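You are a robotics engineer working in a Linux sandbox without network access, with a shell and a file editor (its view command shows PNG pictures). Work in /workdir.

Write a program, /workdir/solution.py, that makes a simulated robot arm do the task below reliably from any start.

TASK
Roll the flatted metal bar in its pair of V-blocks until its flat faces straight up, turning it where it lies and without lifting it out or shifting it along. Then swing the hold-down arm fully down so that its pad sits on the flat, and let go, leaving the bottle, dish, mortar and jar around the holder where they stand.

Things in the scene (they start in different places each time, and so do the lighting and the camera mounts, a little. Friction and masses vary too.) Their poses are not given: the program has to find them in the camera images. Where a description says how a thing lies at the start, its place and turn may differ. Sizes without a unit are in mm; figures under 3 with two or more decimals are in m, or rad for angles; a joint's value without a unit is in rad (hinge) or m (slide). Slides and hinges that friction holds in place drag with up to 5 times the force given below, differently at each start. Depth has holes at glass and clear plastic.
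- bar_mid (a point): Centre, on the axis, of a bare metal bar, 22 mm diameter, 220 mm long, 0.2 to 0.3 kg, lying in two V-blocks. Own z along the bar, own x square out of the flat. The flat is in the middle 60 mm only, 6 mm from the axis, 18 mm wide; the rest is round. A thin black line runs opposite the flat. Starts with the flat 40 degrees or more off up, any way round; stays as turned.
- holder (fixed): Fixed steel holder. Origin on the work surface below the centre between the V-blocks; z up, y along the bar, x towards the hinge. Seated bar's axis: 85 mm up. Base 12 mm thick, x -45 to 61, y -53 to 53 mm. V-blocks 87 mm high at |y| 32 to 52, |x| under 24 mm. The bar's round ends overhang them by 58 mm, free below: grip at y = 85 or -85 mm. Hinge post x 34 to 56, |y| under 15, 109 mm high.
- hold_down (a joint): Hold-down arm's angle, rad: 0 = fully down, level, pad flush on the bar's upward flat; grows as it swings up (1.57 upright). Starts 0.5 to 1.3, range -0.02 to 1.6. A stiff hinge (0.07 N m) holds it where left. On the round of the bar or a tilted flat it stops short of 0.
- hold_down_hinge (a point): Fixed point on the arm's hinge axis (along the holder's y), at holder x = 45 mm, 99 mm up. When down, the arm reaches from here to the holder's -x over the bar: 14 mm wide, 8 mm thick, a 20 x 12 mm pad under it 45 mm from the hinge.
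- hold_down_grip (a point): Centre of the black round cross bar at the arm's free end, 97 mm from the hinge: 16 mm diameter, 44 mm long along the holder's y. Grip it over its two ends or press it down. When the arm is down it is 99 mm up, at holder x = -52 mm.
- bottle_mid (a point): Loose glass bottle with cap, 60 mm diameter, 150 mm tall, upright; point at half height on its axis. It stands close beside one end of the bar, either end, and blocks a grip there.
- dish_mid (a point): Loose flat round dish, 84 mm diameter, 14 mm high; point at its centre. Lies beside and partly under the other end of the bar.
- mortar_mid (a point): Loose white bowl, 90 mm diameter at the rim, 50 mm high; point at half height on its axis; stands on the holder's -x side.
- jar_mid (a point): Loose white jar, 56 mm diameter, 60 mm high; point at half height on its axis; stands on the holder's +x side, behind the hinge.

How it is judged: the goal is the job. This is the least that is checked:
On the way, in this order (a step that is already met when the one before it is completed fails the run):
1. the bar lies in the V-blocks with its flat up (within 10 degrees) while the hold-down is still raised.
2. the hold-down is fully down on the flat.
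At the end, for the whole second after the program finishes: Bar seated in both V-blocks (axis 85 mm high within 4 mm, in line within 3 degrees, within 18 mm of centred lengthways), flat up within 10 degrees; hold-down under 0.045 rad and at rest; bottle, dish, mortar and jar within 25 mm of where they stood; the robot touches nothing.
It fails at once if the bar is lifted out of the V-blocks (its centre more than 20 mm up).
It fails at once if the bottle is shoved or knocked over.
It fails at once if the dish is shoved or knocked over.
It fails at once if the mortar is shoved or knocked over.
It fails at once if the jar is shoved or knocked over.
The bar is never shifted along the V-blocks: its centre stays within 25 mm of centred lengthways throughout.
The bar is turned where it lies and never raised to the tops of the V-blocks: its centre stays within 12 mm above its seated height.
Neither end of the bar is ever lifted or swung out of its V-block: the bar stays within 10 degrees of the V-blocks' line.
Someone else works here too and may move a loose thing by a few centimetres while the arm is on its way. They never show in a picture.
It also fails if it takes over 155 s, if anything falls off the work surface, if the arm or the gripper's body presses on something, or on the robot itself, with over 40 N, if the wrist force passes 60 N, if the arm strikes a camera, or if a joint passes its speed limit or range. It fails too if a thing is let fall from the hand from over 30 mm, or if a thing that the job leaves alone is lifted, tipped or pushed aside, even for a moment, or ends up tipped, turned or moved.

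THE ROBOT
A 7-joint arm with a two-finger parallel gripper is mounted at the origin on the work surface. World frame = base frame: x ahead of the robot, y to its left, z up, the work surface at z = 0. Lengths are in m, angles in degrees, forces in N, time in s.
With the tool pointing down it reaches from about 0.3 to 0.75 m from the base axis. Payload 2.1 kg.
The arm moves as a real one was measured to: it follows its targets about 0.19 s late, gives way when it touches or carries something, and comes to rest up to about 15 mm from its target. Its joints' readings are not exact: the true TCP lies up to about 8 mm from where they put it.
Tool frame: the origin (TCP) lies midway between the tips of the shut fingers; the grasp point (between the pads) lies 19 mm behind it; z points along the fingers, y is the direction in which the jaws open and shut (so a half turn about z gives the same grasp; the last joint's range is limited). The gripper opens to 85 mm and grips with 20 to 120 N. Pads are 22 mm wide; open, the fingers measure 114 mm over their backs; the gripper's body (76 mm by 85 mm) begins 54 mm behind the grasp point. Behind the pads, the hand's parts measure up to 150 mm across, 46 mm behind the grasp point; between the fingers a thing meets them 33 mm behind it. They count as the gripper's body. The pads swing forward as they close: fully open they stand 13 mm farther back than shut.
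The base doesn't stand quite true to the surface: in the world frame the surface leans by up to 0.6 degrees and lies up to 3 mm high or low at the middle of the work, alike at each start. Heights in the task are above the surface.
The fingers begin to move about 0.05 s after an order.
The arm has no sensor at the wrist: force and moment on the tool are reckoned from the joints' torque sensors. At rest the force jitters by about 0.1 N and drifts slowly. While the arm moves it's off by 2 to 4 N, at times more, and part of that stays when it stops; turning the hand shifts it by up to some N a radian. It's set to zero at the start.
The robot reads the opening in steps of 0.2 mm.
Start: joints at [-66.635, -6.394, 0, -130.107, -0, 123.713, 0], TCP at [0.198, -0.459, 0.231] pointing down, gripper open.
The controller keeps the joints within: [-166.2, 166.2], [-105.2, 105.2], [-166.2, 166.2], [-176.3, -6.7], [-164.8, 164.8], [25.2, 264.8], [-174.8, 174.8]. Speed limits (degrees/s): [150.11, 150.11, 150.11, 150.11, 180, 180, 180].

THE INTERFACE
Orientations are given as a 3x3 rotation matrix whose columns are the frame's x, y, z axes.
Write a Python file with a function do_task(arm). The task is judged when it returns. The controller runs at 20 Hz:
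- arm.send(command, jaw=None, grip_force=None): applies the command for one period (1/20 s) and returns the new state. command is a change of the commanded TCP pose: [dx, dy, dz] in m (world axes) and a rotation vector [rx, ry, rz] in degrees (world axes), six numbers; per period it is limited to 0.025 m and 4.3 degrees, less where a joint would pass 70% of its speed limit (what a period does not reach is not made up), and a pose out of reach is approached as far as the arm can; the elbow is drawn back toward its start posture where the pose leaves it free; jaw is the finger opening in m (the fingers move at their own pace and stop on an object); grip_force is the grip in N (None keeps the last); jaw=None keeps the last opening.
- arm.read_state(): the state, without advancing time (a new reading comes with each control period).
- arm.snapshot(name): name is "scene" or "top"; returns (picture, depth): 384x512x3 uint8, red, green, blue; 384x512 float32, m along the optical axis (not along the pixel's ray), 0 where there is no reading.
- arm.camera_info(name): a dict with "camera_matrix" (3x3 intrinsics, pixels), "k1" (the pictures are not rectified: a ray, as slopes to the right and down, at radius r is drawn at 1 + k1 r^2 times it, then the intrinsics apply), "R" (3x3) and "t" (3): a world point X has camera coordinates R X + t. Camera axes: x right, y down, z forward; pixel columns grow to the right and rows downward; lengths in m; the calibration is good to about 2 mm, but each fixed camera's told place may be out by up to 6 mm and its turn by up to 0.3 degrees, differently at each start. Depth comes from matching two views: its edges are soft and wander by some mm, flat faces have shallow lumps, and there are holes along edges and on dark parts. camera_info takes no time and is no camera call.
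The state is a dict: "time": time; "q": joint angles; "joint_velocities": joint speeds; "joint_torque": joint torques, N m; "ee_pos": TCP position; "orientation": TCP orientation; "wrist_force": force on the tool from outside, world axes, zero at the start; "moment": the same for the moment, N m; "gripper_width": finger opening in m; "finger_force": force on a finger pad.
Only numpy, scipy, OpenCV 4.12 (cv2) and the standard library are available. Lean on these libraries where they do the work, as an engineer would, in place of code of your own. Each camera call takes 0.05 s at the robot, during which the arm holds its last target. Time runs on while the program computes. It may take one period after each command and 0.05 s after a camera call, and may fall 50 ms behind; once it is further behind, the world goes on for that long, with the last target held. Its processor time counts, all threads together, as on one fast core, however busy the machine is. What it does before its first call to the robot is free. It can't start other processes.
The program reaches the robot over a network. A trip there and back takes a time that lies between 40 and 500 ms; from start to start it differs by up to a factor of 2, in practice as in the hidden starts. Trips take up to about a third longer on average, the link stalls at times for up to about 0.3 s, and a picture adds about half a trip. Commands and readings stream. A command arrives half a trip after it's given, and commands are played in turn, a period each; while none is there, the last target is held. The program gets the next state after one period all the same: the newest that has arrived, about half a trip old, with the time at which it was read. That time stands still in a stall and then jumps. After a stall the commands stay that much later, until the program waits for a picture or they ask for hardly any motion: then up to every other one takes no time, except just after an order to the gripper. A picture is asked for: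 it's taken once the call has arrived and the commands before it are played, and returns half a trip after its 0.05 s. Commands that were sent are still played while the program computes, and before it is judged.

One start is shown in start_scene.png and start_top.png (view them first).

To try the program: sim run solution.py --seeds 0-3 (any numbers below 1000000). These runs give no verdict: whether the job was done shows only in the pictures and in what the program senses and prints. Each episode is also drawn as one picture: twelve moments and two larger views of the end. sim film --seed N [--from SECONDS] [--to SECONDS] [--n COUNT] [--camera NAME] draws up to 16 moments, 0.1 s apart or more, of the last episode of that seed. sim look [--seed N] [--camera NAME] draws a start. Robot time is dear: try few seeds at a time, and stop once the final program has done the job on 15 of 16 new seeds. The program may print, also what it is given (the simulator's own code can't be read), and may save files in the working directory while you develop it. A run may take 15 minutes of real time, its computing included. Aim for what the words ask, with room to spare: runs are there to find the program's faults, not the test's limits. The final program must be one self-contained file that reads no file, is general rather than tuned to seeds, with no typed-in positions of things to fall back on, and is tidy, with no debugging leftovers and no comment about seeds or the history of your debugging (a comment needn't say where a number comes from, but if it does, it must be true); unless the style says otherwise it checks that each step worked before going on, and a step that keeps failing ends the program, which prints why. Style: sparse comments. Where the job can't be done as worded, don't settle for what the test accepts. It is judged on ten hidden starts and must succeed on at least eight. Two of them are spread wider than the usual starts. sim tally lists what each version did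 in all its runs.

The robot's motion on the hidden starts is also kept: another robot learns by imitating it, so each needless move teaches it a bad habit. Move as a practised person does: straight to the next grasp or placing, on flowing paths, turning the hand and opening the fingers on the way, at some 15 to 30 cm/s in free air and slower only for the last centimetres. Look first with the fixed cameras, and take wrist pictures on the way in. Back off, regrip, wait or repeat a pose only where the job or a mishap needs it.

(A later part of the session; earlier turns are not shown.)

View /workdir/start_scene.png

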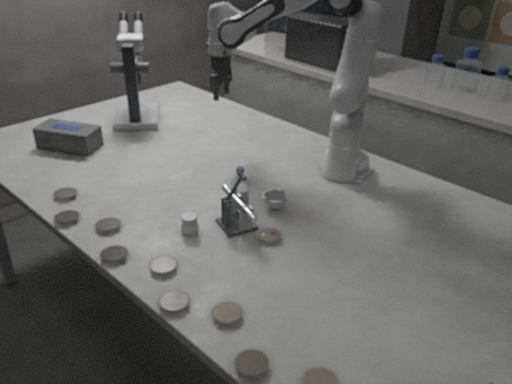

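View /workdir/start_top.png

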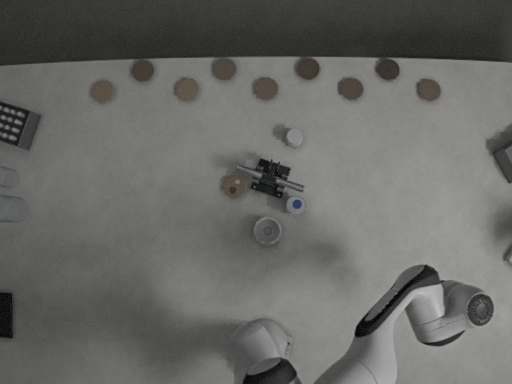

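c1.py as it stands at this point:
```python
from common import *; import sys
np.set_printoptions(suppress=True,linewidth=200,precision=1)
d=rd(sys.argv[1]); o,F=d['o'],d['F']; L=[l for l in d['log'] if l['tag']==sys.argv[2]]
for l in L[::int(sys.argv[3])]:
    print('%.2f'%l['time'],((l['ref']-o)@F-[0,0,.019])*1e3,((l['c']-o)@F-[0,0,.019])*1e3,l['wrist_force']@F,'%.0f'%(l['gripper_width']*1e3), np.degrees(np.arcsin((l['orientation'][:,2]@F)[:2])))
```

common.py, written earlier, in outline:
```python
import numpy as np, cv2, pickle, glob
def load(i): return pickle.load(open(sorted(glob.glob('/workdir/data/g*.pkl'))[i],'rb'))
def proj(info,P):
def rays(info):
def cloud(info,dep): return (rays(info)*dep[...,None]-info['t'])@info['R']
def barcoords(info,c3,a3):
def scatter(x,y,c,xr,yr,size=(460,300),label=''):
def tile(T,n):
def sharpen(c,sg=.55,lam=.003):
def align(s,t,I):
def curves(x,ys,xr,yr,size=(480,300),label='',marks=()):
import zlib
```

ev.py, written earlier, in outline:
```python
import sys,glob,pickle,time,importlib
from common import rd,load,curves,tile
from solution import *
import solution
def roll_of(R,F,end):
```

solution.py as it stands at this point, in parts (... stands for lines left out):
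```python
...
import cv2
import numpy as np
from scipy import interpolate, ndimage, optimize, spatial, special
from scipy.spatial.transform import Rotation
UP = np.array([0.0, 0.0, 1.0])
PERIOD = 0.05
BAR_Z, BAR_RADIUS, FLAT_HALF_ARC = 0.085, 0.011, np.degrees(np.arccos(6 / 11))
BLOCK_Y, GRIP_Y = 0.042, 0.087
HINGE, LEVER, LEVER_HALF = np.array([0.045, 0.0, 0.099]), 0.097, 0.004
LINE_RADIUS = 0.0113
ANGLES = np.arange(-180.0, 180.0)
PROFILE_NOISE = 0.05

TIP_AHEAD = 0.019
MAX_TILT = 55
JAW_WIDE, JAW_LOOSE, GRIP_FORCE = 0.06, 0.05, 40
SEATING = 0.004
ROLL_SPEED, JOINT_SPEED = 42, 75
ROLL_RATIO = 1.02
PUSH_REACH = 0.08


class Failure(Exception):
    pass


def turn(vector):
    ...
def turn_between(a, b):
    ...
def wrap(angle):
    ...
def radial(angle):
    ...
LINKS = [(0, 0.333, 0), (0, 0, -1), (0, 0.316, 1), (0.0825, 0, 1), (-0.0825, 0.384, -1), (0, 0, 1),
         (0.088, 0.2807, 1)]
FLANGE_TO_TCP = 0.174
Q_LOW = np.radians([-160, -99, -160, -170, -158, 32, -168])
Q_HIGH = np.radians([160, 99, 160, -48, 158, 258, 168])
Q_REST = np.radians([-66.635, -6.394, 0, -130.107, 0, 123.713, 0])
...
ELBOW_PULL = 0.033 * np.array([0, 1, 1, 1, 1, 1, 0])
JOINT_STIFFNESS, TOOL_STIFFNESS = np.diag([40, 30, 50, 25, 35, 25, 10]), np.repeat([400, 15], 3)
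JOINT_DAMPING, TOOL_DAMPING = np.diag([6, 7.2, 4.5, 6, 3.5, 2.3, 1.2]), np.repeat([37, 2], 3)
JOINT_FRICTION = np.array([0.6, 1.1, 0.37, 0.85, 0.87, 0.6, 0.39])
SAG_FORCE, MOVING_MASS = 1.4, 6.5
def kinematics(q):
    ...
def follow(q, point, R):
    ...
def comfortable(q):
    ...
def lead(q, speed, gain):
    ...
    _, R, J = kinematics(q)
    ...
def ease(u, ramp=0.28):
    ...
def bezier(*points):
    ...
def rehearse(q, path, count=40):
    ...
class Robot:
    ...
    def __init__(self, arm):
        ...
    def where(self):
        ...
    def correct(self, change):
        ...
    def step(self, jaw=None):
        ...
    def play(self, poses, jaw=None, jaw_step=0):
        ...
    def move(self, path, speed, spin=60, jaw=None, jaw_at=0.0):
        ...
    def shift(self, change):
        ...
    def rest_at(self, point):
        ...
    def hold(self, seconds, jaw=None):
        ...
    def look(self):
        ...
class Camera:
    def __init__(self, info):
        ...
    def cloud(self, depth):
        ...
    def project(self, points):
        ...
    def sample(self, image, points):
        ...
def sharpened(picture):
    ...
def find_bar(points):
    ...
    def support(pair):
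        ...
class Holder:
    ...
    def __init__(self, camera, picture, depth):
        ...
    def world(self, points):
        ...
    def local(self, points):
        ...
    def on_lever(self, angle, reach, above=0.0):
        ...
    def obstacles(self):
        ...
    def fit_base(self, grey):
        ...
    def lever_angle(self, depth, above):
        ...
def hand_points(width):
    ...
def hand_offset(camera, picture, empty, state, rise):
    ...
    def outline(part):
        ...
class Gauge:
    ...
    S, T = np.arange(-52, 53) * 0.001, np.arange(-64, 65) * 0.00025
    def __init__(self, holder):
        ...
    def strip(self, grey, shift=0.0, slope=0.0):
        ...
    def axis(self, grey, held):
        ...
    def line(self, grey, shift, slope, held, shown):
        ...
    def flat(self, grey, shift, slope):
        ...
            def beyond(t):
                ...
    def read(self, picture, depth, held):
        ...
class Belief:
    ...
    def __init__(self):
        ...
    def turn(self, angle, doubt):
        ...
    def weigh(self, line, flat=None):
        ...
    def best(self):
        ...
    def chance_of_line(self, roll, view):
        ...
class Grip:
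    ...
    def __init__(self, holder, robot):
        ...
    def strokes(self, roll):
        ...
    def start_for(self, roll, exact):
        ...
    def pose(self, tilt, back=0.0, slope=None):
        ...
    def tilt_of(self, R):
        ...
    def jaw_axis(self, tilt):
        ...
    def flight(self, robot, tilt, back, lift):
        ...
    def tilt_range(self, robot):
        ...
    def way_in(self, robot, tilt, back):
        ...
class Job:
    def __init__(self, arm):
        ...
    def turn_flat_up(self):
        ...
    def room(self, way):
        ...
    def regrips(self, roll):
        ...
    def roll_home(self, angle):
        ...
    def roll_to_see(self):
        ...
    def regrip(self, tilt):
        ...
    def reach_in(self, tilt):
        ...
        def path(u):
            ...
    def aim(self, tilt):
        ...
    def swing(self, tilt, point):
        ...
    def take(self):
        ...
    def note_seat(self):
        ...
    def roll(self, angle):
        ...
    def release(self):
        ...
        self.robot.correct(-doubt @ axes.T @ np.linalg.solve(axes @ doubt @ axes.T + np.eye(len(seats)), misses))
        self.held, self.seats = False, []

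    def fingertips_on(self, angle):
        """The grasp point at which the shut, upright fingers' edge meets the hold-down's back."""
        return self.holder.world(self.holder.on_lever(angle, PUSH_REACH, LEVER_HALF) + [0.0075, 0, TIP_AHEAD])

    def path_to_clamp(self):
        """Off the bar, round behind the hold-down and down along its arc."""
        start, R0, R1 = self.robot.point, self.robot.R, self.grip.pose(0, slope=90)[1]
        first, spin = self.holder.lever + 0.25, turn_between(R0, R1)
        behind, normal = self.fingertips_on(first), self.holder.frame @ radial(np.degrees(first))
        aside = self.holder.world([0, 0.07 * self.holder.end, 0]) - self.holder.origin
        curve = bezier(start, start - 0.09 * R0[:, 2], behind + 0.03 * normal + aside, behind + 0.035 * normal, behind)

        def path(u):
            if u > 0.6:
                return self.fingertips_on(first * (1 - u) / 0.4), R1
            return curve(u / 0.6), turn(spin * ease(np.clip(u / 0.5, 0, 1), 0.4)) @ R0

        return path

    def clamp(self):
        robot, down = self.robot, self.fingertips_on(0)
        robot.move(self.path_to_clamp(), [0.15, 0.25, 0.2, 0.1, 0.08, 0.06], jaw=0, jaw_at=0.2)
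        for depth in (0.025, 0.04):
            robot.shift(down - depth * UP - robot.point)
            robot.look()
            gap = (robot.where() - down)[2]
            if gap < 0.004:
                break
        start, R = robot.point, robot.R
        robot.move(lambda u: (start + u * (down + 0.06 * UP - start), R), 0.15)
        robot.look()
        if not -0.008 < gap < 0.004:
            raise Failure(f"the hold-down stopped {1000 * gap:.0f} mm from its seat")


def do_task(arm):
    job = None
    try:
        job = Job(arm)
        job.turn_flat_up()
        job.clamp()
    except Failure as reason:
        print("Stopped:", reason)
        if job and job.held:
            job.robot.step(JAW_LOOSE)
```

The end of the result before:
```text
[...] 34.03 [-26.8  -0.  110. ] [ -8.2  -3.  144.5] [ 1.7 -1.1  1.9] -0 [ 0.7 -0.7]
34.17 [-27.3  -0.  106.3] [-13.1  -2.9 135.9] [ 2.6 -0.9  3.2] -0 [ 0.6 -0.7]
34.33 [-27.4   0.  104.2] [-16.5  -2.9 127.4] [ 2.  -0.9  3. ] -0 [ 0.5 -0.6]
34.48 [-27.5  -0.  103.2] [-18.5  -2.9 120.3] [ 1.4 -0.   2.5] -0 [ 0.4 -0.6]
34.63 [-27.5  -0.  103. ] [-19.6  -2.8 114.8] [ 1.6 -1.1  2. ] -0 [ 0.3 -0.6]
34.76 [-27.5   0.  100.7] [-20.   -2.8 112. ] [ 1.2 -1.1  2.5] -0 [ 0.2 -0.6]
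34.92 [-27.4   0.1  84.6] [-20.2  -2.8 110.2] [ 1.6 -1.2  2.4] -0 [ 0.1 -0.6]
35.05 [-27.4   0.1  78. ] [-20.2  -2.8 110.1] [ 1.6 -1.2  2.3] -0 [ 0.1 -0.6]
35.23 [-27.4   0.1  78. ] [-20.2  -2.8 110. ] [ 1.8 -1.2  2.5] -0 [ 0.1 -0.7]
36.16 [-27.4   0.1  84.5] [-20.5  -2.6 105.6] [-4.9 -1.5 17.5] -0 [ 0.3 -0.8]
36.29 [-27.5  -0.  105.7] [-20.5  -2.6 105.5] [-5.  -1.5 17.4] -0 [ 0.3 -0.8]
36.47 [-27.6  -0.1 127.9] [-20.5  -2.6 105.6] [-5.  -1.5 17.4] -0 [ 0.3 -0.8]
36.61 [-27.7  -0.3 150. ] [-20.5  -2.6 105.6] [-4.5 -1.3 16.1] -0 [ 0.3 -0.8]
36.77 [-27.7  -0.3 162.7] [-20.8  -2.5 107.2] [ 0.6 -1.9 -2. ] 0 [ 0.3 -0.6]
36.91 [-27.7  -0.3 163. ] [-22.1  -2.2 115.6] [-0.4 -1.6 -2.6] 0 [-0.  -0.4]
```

```bash
cd /workdir && python - <<'E'
s=open('solution.py').read()
i=s.index("    def path_to_clamp(self):"); j=s.index("def do_task")
s=s[:i]+'''    def path_to_clamp(self):
        """Off the bar, round behind the hold-down, down along its arc and on into a press."""
        start, R0, R1 = self.robot.point, self.robot.R, self.grip.pose(0, slope=90)[1]
        first, spin = self.holder.lever + 0.22, turn_between(R0, R1)
        behind, normal = self.fingertips_on(first), self.holder.frame @ radial(np.degrees(first))
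        aside = 0.06 * self.holder.end * self.holder.frame[:, 1]
        curve = bezier(start, start - 0.09 * R0[:, 2], behind + 0.045 * normal + aside, behind + 0.04 * normal, behind)

        def path(u):
            if u < 0.6:
                return curve(u / 0.6), turn(spin * ease(min(u / 0.5, 1), 0.3)) @ R0
            angle = np.interp(u, [0.6, 1], [first, -PRESS / PUSH_REACH])
            return self.fingertips_on(max(angle, 0)) + min(angle, 0) * PUSH_REACH * UP, R1

        return path

    def clamp(self):
        robot, down = self.robot, self.fingertips_on(0)
        robot.move(self.path_to_clamp(), [0.2, 0.25, 0.15, 0.08, 0.08, 0.06], jaw=0, jaw_at=0.2)
        robot.look()
        if (robot.where() - down)[2] > SEAT_GAP:
            robot.shift(-0.012 * UP)
            robot.look()
        gap, start, R = (robot.where() - down)[2], robot.point, robot.R
        robot.move(lambda u: (start + u * (down + 0.06 * UP - start), R), 0.15)
        robot.hold(0.5)
        if not -0.008 < gap < SEAT_GAP:
            raise Failure(f"the hold-down stopped {1000 * gap:.0f} mm from its seat")


'''+s[j:]
s=s.replace("PUSH_REACH = 0.08","PUSH_REACH, PRESS, SEAT_GAP = 0.08, 0.02, 0.005")
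open('solution.py','w').write(s)
E
cat > post.py <<'E'
_cl=Job.clamp
def clamp(s):
    _cl(s); r,h=s.robot,s.holder; R=r.R
    def go(p,v=.12):
        a=r.point; g=h.world(np.array(p)+[0,0,.019]); r.move(lambda u:(a+u*(g-a),R),v)
    for x,z in ((.045,.109),(-.004,.103),(-.03,.103)):
        go([x,0,.13]); go([x,0,z-.012],.04); r.look(); go([x,0,.13])
Job.clamp=clamp
E
cat solution.py hx.py post.py full.py > exp.py; sim run exp.py --seeds 0-1;  sim run exp.py --seeds 7
```

```text
seed 0: ran (31.98 s, 0.33 s of it while the program computed)
  peaks (forces smoothed over 0.04 s; joint_speed as a share of its limit): {'wrist_N': 19.42, 'joint_speed': 0.44}
  printed:
    origin [ 0.481 -0.002  0.005] yaw -25 end 1.0 lever 1.05 window 50 -55 50
      0.0    look line -134 (0.0) flat 9.0 -> 47.4 
      8.9 took at -48 seat 1.4 looks 2 offset [3.6 2.7 4.7]
     13.1    look line 146 (9.2) flat -64.0 -> 145.9 SURE
     13.1 rolled 100 to tilt 52 (52.0)
     16.4    look line -134 (0.0) flat -64.0 -> 70.9 SURE
     16.4 rolled -73 to tilt -21 (-21.4)
     22.3 took at 35 seat 0.7 looks 5 offset [2.  3.5 4.6]
     22.3    look line -134 (0.0) flat None -> 70.9 SURE
     25.5    look line -134 (0.0) flat -12.0 -> -2.3 SURE
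     25.5 rolled -71 to tilt -35 (-35.9)
    Stopped: the hand is pressing on something
     30.0 maxF 38.2
    f_481_498
seed 1: ran (121.77 s, 0.8 s of it while the program computed)
  peaks (forces smoothed over 0.04 s; joint_speed as a share of its limit): {'wrist_N': 30.45, 'joint_speed': 0.52}
  printed:
    origin [0.576 0.194 0.003] yaw 23 end -1.0 lever 1.28 window 50 -55 30
      0.0    look line -141 (0.0) flat 41.0 -> 44.9 
      8.8 took at -28 seat -0.9 looks 2 offset [-8.7  7.2  2.8]
     11.8    look line -141 (0.0) flat -109.0 -> 104.5 
     11.8 rolled 58 to tilt 30 (30.0)
     16.9 took at -33 seat -0.3 looks 4 offset [-7.9  7.5  2.6]
     19.9    look line -162 (1.7) flat 60.0 -> 60.9 
     19.9 rolled 60 to tilt 27 (26.8)
     24.7 took at -28 seat -0.1 looks 6 offset [-7.8  7.5  3. ]
     27.6    look line -161 (1.2) flat 86.0 -> 105.1 
     27.6 rolled 55 to tilt 27 (26.9)
     32.9 took at -43 seat -0.0 looks 8 offset [-7.8  7.5  3.1]
     36.2    look line -161 (0.1) flat -117.0 -> 83.2 
     36.2 rolled 70 to tilt 27 (26.7)
     41.6 took at -43 seat -0.0 looks 10 offset [-7.8  7.5  3.1]
     45.0    look line -141 (0.0) flat -78.0 -> -90.3 
     45.0 rolled 70 to tilt 27 (26.7)
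     48.6    look line -162 (5.1) flat 85.0 -> -164.0 SURE
     48.6 rolled -80 to tilt -53 (-54.7)
     51.4    look line -163 (1.8) flat 88.0 -> -107.1 SURE
     51.4 rolled 55 to tilt 2 (1.1)
     53.5    look line -141 (0.0) flat -121.0 -> -77.5 
     53.5 rolled 30 to tilt 32 (30.2)
     56.2    look line -161 (2.8) flat 81.0 -> -130.9 
     56.2 rolled -50 to tilt -18 (-22.1)
     58.4    look line -163 (4.4) flat 81.0 -> -164.3 SURE
     58.4 rolled -35 to tilt -53 (-57.6)
     61.2    look line -141 (0.0) flat 89.0 -> -106.7 
     61.2 rolled 55 to tilt 2 (-1.1)
     68.2 took at 27 seat 0.2 looks 14 offset [-7.9  7.5  3. ]
     71.5    look line -161 (0.7) flat 42.0 -> 21.8 
     71.5 rolled -70 to tilt -43 (-47.2)
     74.9    look line -141 (0.0) flat 91.0 -> 94.3 SURE
     74.9 rolled 70 to tilt 27 (24.3)
     77.5    look line -163 (2.2) flat 79.0 -> 46.5 
     77.5 rolled -47 to tilt -20 (-24.3)
     80.3    look line -141 (0.0) flat 90.0 -> 100.1 
     80.3 rolled 52 to tilt 32 (28.8)
     88.2 took at -33 seat -0.2 looks 18 offset [-8.3  7.4  3. ]
     91.2    look line -171 (0.6) flat 40.0 -> 164.7 
     91.2 rolled 60 to tilt 27 (23.7)
     92.8    look line -175 (0.9) flat 64.0 -> 143.9 
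     92.8 rolled -20 to tilt 7 (3.1)
     94.5    look line -141 (0.0) flat 47.0 -> 51.1 
     94.5 rolled 20 to tilt 27 (24.9)
     96.2    look line -141 (0.0) flat -93.0 -> 34.1 
     96.2 rolled -20 to tilt 7 (4.3)
    103.8 took at -38 seat 3.6 looks 22 offset [-9.7  6.7  4.6]
    107.0    look line -141 (0.0) flat -86.0 -> -68.9 
    107.0 rolled 65 to tilt 27 (24.9)
    110.0    look line -141 (0.0) flat 46.0 -> 42.0 
    110.0 rolled -60 to tilt -33 (-36.0)
    113.1    look line 179 (2.6) flat -42.0 -> -56.1 
    113.1 rolled 62 to tilt 30 (24.7)
    116.3    look line -141 (0.0) flat -115.0 -> -121.2 
    116.3 rolled -65 to tilt -36 (-40.8)
    Stopped: the hand does not get to the bar
    119.6 maxF 19.7
    f_576_694
seed 0 drawn, picture: /workdir/pics/film_30_0.png
seed 1 drawn, picture: /workdir/pics/film_30_1.png
2 run
seed 7: ran (56.5 s, 0.39 s of it while the program computed)
  peaks (forces smoothed over 0.04 s; joint_speed as a share of its limit): {'wrist_N': 20.81, 'joint_speed': 0.45}
  printed:
    origin [ 0.445  0.027 -0.002] yaw -14 end -1.0 lever 0.93 window 50 -55 55
      0.0    look line -133 (0.0) flat -34.0 -> -43.1 
      7.8 took at 22 seat 0.2 looks 2 offset [-3.8 -5.3 -2.2]
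     10.9    look line -133 (0.0) flat 51.0 -> 52.8 
     10.9 rolled -62 to tilt -40 (-40.6)
     14.4    look line -133 (0.0) flat 141.0 -> 124.2 
     14.4 rolled 68 to tilt 28 (28.3)
     19.0 took at -20 seat 0.2 looks 4 offset [-3.2 -5.4 -0.4]
     22.1    look line -174 (12.9) flat -180.0 -> -173.3 SURE
     22.1 rolled 60 to tilt 40 (40.8)
     26.1    look line -133 (0.0) flat -31.0 -> 89.9 SURE
     26.1 rolled -93 to tilt -53 (-54.0)
     32.5 took at 45 seat -0.5 looks 6 offset [-3.2 -5.4 -0.3]
     32.5    look line -133 (0.0) flat None -> 89.9 SURE
     36.5    look line -133 (0.0) flat 15.0 -> -2.5 SURE
     36.5 rolled -90 to tilt -45 (-45.6)
    clamp tip [-22.8  -0.6 106.6] F [-4.3 -3.6 15.4]
    clamp tip [4.580e+01 1.000e-01 1.131e+02] F [-4.2 -4.  12.6]
    clamp tip [ -3.5  -0.5 107. ] F [-4.1 -3.9 15.4]
    clamp tip [-29.4   0.3 106.7] F [-6.8 -2.3 15.2]
     54.7 maxF 22.0
    f_445_527
seed 7 drawn, picture: /workdir/pics/film_31_7.png
1 run
```

```bash
cd /workdir && python c1.py data/f_481_498.z clamp 4; cat > c2.py <<'E'
from common import *; import sys
np.set_printoptions(suppress=True,linewidth=200,precision=1)
d=rd(sys.argv[1]); o,F=d['o'],d['F']
for p in d['pics'][1:]:
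    l=d['log'][p['k']-1]
    print('%5.1f %-8s'%(p['st']['time'],p['tag']),((p['ref']-o)@F)*1e3,((p['c']-o)@F)*1e3,p['st']['wrist_force']@F,'M',p['st']['moment']@F,'%.1f'%(p['st']['gripper_width']*1e3),p['st']['q'].round(),(np.degrees(l['qm'])-p['st']['q']).round())
E
python c2.py data/f_481_498.z; python c2.py data/f_576_694.z
```

```bash
cd /workdir && cat > s1.py <<'E'
from ev import *
f=sys.argv[1]; th0=float(sys.argv[2]); T=[]
for f,h,G,out in runs([f]):
    for tot,held,l,fl,p in out:
        if p['tag'] not in('roll','start'): continue
        g=sharpened(p['im']); S=np.arange(-115,115,.5)*1e-3; Tt=np.arange(-20,20,.3)*1e-3
        P=h.world(Tt[::-1,None,None]*radial(G.view+90)+S[None,:,None]*[0,1,0]+BAR_Z*UP)
        st=G.camera.sample(g,P); o=cv2.cvtColor(np.clip(st*120/np.median(g),0,255).astype(np.uint8),cv2.COLOR_GRAY2BGR)
        th=wrap(th0+tot); off=wrap(th+180-G.view)
        if abs(off)<80: y=int((20-11.3*np.sin(np.radians(off)))/.3); cv2.line(o,(0,y),(8,y),(0,0,255),2);cv2.line(o,(452,y),(460,y),(0,0,255),2)
        cv2.putText(o,'t%.0f th %.0f line %d %.1f'%(p['st']['time'],th,ANGLES[l.argmax()],l.max()),(3,14),0,.5,(0,255,255)); T.append(o)
cv2.imwrite('z.png',tile(T,4))
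E
python s1.py data/f_576_694.z -168
```

View /workdir/z.png

```text
25.83 [-0.5 88.7 62.3] [ 0.1 88.8 66. ] [ -5.9 -11.2   0.7] 21 [ 26.7 -40.1]
26.02 [-1.4 90.  63.6] [ 0.1 88.8 66. ] [ -5.3 -11.5  -0.2] 23 [ 26.8 -40.1]
26.22 [-4.8 95.5 69.8] [ 0.2 88.7 66.1] [ -5.1 -11.8  -0. ] 50 [ 26.7 -40.1]
26.42 [ -8.2 103.6  84.6] [ 0.2 88.7 66.1] [ -5.2 -12.1  -0.3] 50 [ 26.7 -40.1]
26.63 [ -3.  105.5 109. ] [-0.7 89.9 66.2] [ -4.6 -13.6  -1.1] 50 [ 26.5 -40. ]
26.81 [ 12.1  94.7 134. ] [-3.7 96.8 72.4] [ -3.3 -14.1  -1.3] 50 [ 26.4 -39.9]
26.92 [ 29.3  76.4 154. ] [ -5.8 102.8  80.7] [ -4.3 -13.4  -1.8] 50 [ 26.3 -39.6]
27.23 [ 42.8  56.9 167.7] [  4.2 105.  120.1] [-5.  -9.9 -1.3] 50 [ 22. -32.]
27.43 [ 52.   36.5 177. ] [ 21.2  83.2 146. ] [ -2.2 -13.    2. ] 50 [ 19.2 -26.5]
27.63 [ 53.   13.1 181.8] [ 20.1  79.1 149.3] [ -5.7 -11.1  -1.3] 30 [ 15.8 -21.1]
27.83 [ 40.    1.  178.9] [ 33.8  64.9 158.6] [ -5.1 -11.2  -1.2] 1 [ 10.7 -14.2]
28.02 [ 23.9  -0.  173.8] [ 47.4  44.2 170.7] [ -3.5 -12.1  -0.3] 0 [ 5.9 -7.4]
28.22 [  9.4  -0.  166.5] [ 55.6  21.4 179.8] [ -3.3 -13.2  -1. ] 0 [ 0.6 -1.1]
28.42 [ -3.2  -0.  156.6] [ 50.5  -0.4 179.5] [ -0.9 -13.3  -0.1] 0 [-0.9  0.5]
28.42 [-13.4   0.  144.5] [ 50.5  -0.4 179.5] [ -0.9 -13.3  -0.1] 0 [-0.9  0.5]
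28.82 [-20.9   0.  131.1] [ 15.2   1.4 171.1] [ -1.2 -10.3  -0.4] -0 [0.1 0.2]
29.02 [-25.4  -0.  117.5] [  7.4   1.3 166.5] [ -0.4 -11.8   1.5] -0 [0.7 0.6]
29.23 [-27.4  -0.  104.8] [ -2.4   1.3 158.3] [ -1.2 -13.2   2.4] -0 [0.7 0.7]
29.43 [-27.5   0.   94.8] [-12.6   1.4 145.8] [ -2.1 -12.6   2.4] -0 [0.6 0.6]
29.63 [-27.4   0.1  88. ] [-20.5   1.7 130.7] [ -3.1 -12.6   1.9] 0 [0.5 0.4]
29.82 [-27.4   0.1  84.4] [-24.5   1.8 116.8] [ -3.9 -11.3   3.1] 0 [0.4 0.4]
30.02 [-27.4   0.1  83.1] [-25.7   2.  104.9] [-12.7 -16.7  31.9] -0 [0.3 0.3]
  5.6 reach_in [-19.9 111.2 102.9] [-19.1 112.6 102.5] [ -5.2 -13.3  -0.6] M [-0.8  1.5 -1.5] 60.0 [  23.   27.   11. -120.  -62.  103.   28.] [-1. -0.  1. -0. -0. -0.  0.]
  7.3 take     [ 0.4 88.7 85.4] [-0.2 89.3 85.1] [ -5.2 -11.7  -1.2] M [-0.6  1.5 -1.3] 49.9 [  30.   28.    0. -122.  -63.  110.   29.] [ 0.  0. -0.  0.  0.  0. -0.]
  8.9 take     [ 0.  88.7 81. ] [ 1.4 88.6 85.7] [ -5.2 -12.7   0.9] M [-1.1  1.3 -1.4] 21.0 [  35.   28.   -6. -122.  -61.  112.   28.] [ 1.  0. -1. -0.  0.  1. -0.]
 13.1 roll     [ 0.  88.7 81. ] [ 2.5 88.5 85.1] [  2.9 -11.6   8.8] M [-0.9  0.3  2.2] 20.9 [ 14.  70.  -2. -45.  -8.  53. -74.] [ 1. -1. -1. -2.  1.  2. -0.]
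 16.4 roll     [ 0.  88.7 81. ] [ 2.1 88.9 85.9] [-5.3 -9.5  3.7] M [-1.2  1.1 -0.4] 20.9 [  38.   28.  -15. -117.  -37.  116.   -9.] [ 1.  1. -1. -0.  1.  1. -1.]
 19.5 take     [-0.4 88.7 85.3] [ 2.4 88.5 82.6] [  1.  -12.9   4.9] M [-0.8 -0.1  1.7] 49.9 [ 19.  52.  -6. -72.  -9.  74. -64.] [ 1. -1. -1. -1.  0.  1.  0.]
 20.7 take     [-0.4 88.7 85.3] [ 0.1 87.5 85.3] [  1.8 -12.7   3.7] M [-0.7 -0.2  1.7] 49.9 [ 19.  52.  -6. -73.  -9.  75. -64.] [ 1. -0. -1. -0.  0.  0.  0.]
 22.3 take     [ 0.  88.7 81. ] [ 0.7 87.7 84.8] [  1.7 -12.    7.3] M [-1.1  0.1  1.7] 21.0 [ 19.  52.  -6. -73.  -9.  75. -64.] [ 1.  0. -1. -0.  0.  0.  0.]
 25.5 roll     [ 0.  88.7 81. ] [ 0.6 88.8 84.8] [ -5.9 -11.1   0.7] M [-0.9  1.4 -1. ] 21.0 [  44.   28.  -18. -121.  -47.  118.    9.] [ 1.  1. -1.  0.  1.  1. -1.]
  5.3 reach_in [ -12.6 -110.2  108.7] [ -11.1 -112.2  107.5] [-0.3 -1.2 -2.4] M [-0.8  0.5 -0. ] 60.0 [ -30.   31.   27. -113.   47.  129.   15.] [ 1. -1. -1. -0.  1. -0. -1.]
  7.0 take     [  0.3 -87.7  85.2] [  1.1 -88.5  83. ] [ 2.1 -0.  -3. ] M [-0.7  0.3  0.1] 49.9 [ -27.   35.   26. -111.   47.  133.   15.] [ 1. -1. -2. -0.  1. -1. -1.]
  8.8 take     [  0.  -87.7  81. ] [  0.4 -88.8  82.4] [ 0.3 -0.8  0.9] M [-0.3  0.3  0.3] 21.0 [ -27.   35.   26. -111.   48.  132.   14.] [ 2. -0. -2.  0.  1. -1. -1.]
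 11.8 roll     [  0.  -87.7  81. ] [ -3.  -87.4  82. ] [-2.2 -0.5 -4.2] M [-0.5 -0.3  0.7] 21.0 [ -7.  67.  11. -47.  18.  73.  78.] [-0.  0.  1.  0. -1.  1.  0.]
 15.1 take     [  0.4 -87.7  85.2] [  0.7 -88.9  85.3] [ 0.8 -0.1 -3.9] M [-0.7  0.6  0. ] 49.9 [ -30.   35.   28. -113.   54.  134.    5.] [-0.  0.  1.  0. -2.  0.  3.]
 16.9 take     [  0.  -87.7  81. ] [ -0.  -88.8  84.5] [-1.6 -0.4  0.4] M [-0.1  0.5  0.3] 21.0 [ -30.   35.   28. -113.   54.  134.    5.] [ 1.  0. -1.  0. -1. -0.  2.]
 19.9 roll     [  0.  -87.7  81. ] [ -0.5 -86.8  83.7] [-0.7 -1.4 -2.7] M [-0.3 -0.3  0.4] 21.0 [ -7.  63.  11. -54.  19.  78.  75.] [-0.  0.  1. -0. -1.  1.  1.]
 22.9 take     [  0.3 -87.7  85.2] [  0.8 -88.9  84.9] [ 1.3 -0.3 -2.5] M [-0.8  0.4  0. ] 49.9 [ -28.   35.   26. -111.   49.  133.   12.] [-0.  0.  1.  0. -2. -0.  3.]
 24.7 take     [  0.  -87.7  81. ] [  0.3 -88.8  84.3] [-1.3 -0.3  1.4] M [-0.2  0.5  0.5] 21.0 [ -28.   35.   26. -111.   49.  133.   12.] [ 1.  0. -1.  0. -1. -0.  2.]
 27.6 roll     [  0.  -87.7  81. ] [ -0.7 -86.4  83.6] [-1.4 -0.  -3.8] M [-0.2 -0.3  0.4] 21.0 [ -8.  63.  11. -54.  19.  78.  75.] [-0. -0.  1. -0. -1.  1.  1.]
 31.1 take     [  0.4 -87.7  85.4] [  0.8 -88.4  85.3] [ 2.   0.1 -3.8] M [-0.7  0.7  0.1] 49.9 [ -35.   36.   32. -116.   63.  136.  -12.] [-0. -0.  1. -0. -2.  1.  2.]
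 32.9 take     [  0.  -87.7  81. ] [  0.3 -88.4  84.6] [-0.8 -0.1  0.3] M [-0.2  0.5  0.4] 20.9 [ -34.   36.   31. -116.   64.  136.  -12.] [ 1. -0. -1.  0. -1.  0.  2.]
 36.2 roll     [  0.  -87.7  81. ] [ -0.6 -88.3  83.7] [-1.2  0.2 -1.4] M [-0.2 -0.2  0.3] 20.9 [ -7.  63.  10. -54.  19.  78.  75.] [-1.  0.  1. -0. -1.  1.  1.]
 39.8 take     [  0.4 -87.7  85.4] [  0.8 -88.3  85.3] [ 0.5 -0.1 -3.2] M [-0.7  0.8  0. ] 49.9 [ -34.   36.   31. -116.   64.  136.  -12.] [-0. -0.  1. -0. -2.  1.  2.]
 41.6 take     [  0.  -87.7  81. ] [  0.3 -88.4  84.6] [-1.2 -0.1  1.1] M [-0.3  0.5  0.4] 20.9 [ -34.   36.   30. -116.   64.  135.  -12.] [ 1. -0. -1.  0. -1.  0.  2.]
 45.0 roll     [  0.  -87.7  81. ] [ -0.6 -88.3  83.7] [-0.4 -0.3 -2.6] M [-0.2 -0.3  0.3] 20.9 [ -7.  63.  10. -54.  19.  78.  74.] [-1.  0.  1. -0. -1.  1.  1.]
 48.6 roll     [  0.  -87.7  81. ] [  0.4 -88.8  84.7] [-0.8 -0.4  0.4] M [-0.5  0.8  0.6] 20.9 [ -39.   39.   34. -117.   72.  135.  -28.] [ 0. -0.  0. -0. -1.  2.  2.]
 51.4 roll     [  0.  -87.7  81. ] [  0.1 -86.8  84.2] [ 0.7 -0.8 -0.8] M [-0.4 -0.   0.4] 20.9 [-13.  42.  13. -90.  28. 109.  50.] [-0.  0.  0.  0. -1.  0.  1.]
 53.5 roll     [  0.  -87.7  81. ] [ -0.7 -86.1  84.1] [-3.   1.3 -2.5] M [-0.4 -0.1  0.7] 20.9 [ -6.  68.   9. -45.  20.  72.  78.] [-0.  5.  3.  8. -3. -4.  3.]
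 56.2 roll     [  0.  -87.7  81. ] [  0.5 -87.5  84.4] [-0.3 -0.9 -0.2] M [-0.4  0.4  0.5] 20.9 [ -23.   36.   22. -108.   43.  128.   23.] [-1.  1.  1.  2. -5. -1.  7.]
 58.4 roll     [  0.  -87.7  81. ] [  0.8 -87.1  84.8] [-2.8  0.3 -1.5] M [-0.7  1.2  0.7] 20.9 [ -39.   39.   34. -118.   74.  133.  -32.] [-1. -0.  2. -0. -4.  3.  7.]
 61.2 roll     [  0.  -87.7  81. ] [  0.4 -85.8  84. ] [-1.6 -1.  -2.3] M [-0.3  0.2  0.5] 20.9 [-14.  42.  13. -92.  30. 111.  47.] [-0.  1.  1.  2. -2. -1.  4.]
 63.3 take     [ -0.3 -87.7  85.2] [  6.1 -88.2  84.8] [ 1.7 -0.8 -6.7] M [-0.6 -0.9  0.1] 49.9 [ -8.  61.  11. -57.  20.  81.  73.] [-0.  2.  1.  3. -2. -3.  3.]
 64.6 take     [ -0.3 -87.7  85.2] [  3.  -87.   84.7] [ 1.1 -2.1 -4.8] M [-0.8 -0.7  0.2] 49.9 [ -8.  59.  11. -59.  20.  82.  72.] [-0.  3.  2.  5. -3. -4.  4.]
 66.0 take     [ -0.3 -87.7  85.2] [  2.9 -85.9  84.9] [ 0.5 -1.7 -4.7] M [-0.7 -0.7  0.1] 49.9 [ -8.  59.  11. -60.  20.  83.  72.] [-0.  3.  2.  5. -3. -4.  4.]
 68.2 take     [  0.  -87.7  81. ] [  0.3 -86.2  85.2] [ 0.1 -0.9 -3.9] M [-0.6 -0.5  0.3] 20.9 [ -9.  59.  12. -60.  19.  82.  72.] [-0.  4.  2.  6. -2. -4.  4.]
 71.5 roll     [  0.  -87.7  81. ] [ -0.1 -86.5  85.5] [-2.2 -1.1 -0.3] M [-0.2  0.8  0.7] 20.9 [ -37.   37.   34. -116.   64.  136.  -16.] [ 1. -0. -0.  0. -3.  2.  6.]
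 74.9 roll     [  0.  -87.7  81. ] [  0.6 -87.1  84.9] [-1.3 -0.6 -1.1] M [-0.1 -0.1  0.5] 20.9 [ -8.  61.  11. -58.  19.  81.  72.] [ 0.  2.  1.  4. -2. -2.  3.]
 77.5 roll     [  0.  -87.7  81. ] [  0.2 -86.9  85.5] [-2.2 -1.3  0.7] M [-0.2  0.6  0.6] 20.9 [ -25.   35.   24. -109.   44.  129.   20.] [ 1.  1. -0.  2. -4. -1.  6.]
 80.3 roll     [  0.  -87.7  81. ] [  0.1 -85.2  84.4] [-2.6  1.2 -2.4] M [-0.1 -0.1  0.5] 20.9 [ -7.  67.  12. -47.  18.  73.  77.] [ 1.  6.  1. 10. -2. -5.  4.]
 83.7 take     [  0.4 -87.7  85.2] [  3.4 -87.8  85.5] [ 2.3 -0.9 -5.3] M [-0.7  0.6  0.1] 49.9 [ -32.   36.   30. -114.   56.  135.   -0.] [ 1. -0. -0.  1. -5. -0.  8.]
 85.0 take     [  0.4 -87.7  85.2] [  3.2 -86.3  84.5] [ 2.  -1.3 -4.5] M [-0.8  0.6  0.1] 49.9 [ -31.   36.   30. -114.   56.  135.   -0.] [ 1. -1. -1.  1. -4. -1.  7.]
 86.4 take     [  0.4 -87.7  85.2] [  2.5 -86.2  81.9] [ 1.3 -0.2 -3.1] M [-0.7  0.6  0.1] 49.9 [ -31.   36.   29. -114.   56.  135.   -0.] [ 2. -1. -2.  1. -4. -1.  7.]
 88.2 take     [  0.  -87.7  81. ] [  2.5 -86.6  81.5] [-1.   0.2  0.5] M [-0.2  0.5  0.3] 20.7 [ -30.   36.   28. -114.   57.  135.   -1.] [ 2. -1. -2.  1. -3. -1.  7.]
 91.2 roll     [  0.  -87.7  81. ] [ -0.4 -87.7  82. ] [-0.9 -0.2 -2.9] M [-0.4 -0.1  0.8] 20.7 [ -8.  60.  10. -58.  20.  81.  71.] [ 0.  3.  1.  5. -2. -3.  4.]
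 92.8 roll     [  0.  -87.7  81. ] [  0.6 -89.1  81.6] [-1.3 -0.8 -3.6] M [-0.7  0.2  0.7] 20.7 [-14.  44.  15. -87.  26. 107.  53.] [ 0.  2.  1.  3. -2. -3.  5.]
 94.5 roll     [  0.  -87.7  81. ] [  1.9 -87.3  83.5] [-5.5 -0.6 -1. ] M [-0.3  0.5  1.2] 20.7 [ -8.  63.  12. -54.  19.  79.  73.] [-0.  1.  1.  1. -2. -1.  3.]
 96.2 roll     [  0.  -87.7  81. ] [  4.1 -90.3  82.4] [-4.9 -1.8 -2.2] M [-0.5  0.7  1.1] 20.7 [-14.  46.  15. -84.  24. 105.  54.] [-0. -0.  1. -0. -2. -0.  3.]
 98.9 take     [  0.4 -87.7  85.3] [ 14.3 -90.4  80.8] [-0.6 -1.8 -3.4] M [-0.8  0.8 -0.1] 49.9 [ -33.   39.   31. -112.   58.  137.   -5.] [ 0. -3. -1. -2. -2. -0.  4.]
100.3 take     [  0.4 -87.7  85.3] [ 14.  -88.9  80.3] [ 0.4 -1.8 -3.4] M [-0.8  0.7 -0. ] 49.9 [ -33.   39.   31. -112.   58.  137.   -5.] [ 1. -3. -2. -2. -1. -1.  4.]
101.6 take     [  0.4 -87.7  85.3] [ 13.9 -89.   78.2] [ 1.4 -2.  -3.5] M [-0.8  0.7  0. ] 49.9 [ -32.   39.   31. -112.   58.  137.   -5.] [ 1. -3. -2. -2. -0. -2.  3.]
103.8 take     [  0.  -87.7  81. ] [ 13.  -90.5  75.3] [ 0.3 -1.3 -1.5] M [-0.6  0.6  0. ] 19.2 [ -31.   38.   29. -112.   59.  136.   -5.] [ 2. -3. -3. -2. -0. -2.  2.]
107.0 roll     [  0.  -87.7  81. ] [ 12.8 -93.   80.5] [-1.9 -0.9 -0.6] M [-0.2 -0.2  0.2] 19.0 [ -7.  67.  11. -46.  19.  76.  75.] [-1. -4.  1. -7. -1.  2.  1.]
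110.0 roll     [  0.  -87.7  81. ] [ 12.7 -91.6  76.5] [ 0.3 -1.2 -3.3] M [-0.8  0.7  0. ] 19.0 [ -30.   38.   29. -111.   53.  136.    3.] [ 0. -2. -1. -2. -2. -1.  4.]
113.1 roll     [  0.  -87.7  81. ] [ 14.3 -93.1  79.7] [-0.5 -1.5 -1.6] M [-0.3 -0.4  0.2] 19.0 [ -7.  68.  12. -45.  18.  76.  75.] [ 0.  0.  0. -0. -1. -3.  4.]
116.3 roll     [  0.  -87.7  81. ] [ 12.1 -90.3  75.9] [-0.4 -1.1 -3.4] M [-0.9  0.8  0. ] 19.0 [ -34.   39.   32. -112.   57.  137.   -4.] [ 2. -3. -2. -1. -3. -1.  7.]
119.6 take     [ -0.3 -87.7  85.1] [ 16.6 -89.9  78.8] [ 0.3  0.4 -6. ] M [-0.6 -0.7  0. ] 49.9 [ -7.  65.  12. -51.  20.  82.  72.] [-0. -1.  1. -0. -2. -3.  3.]
```

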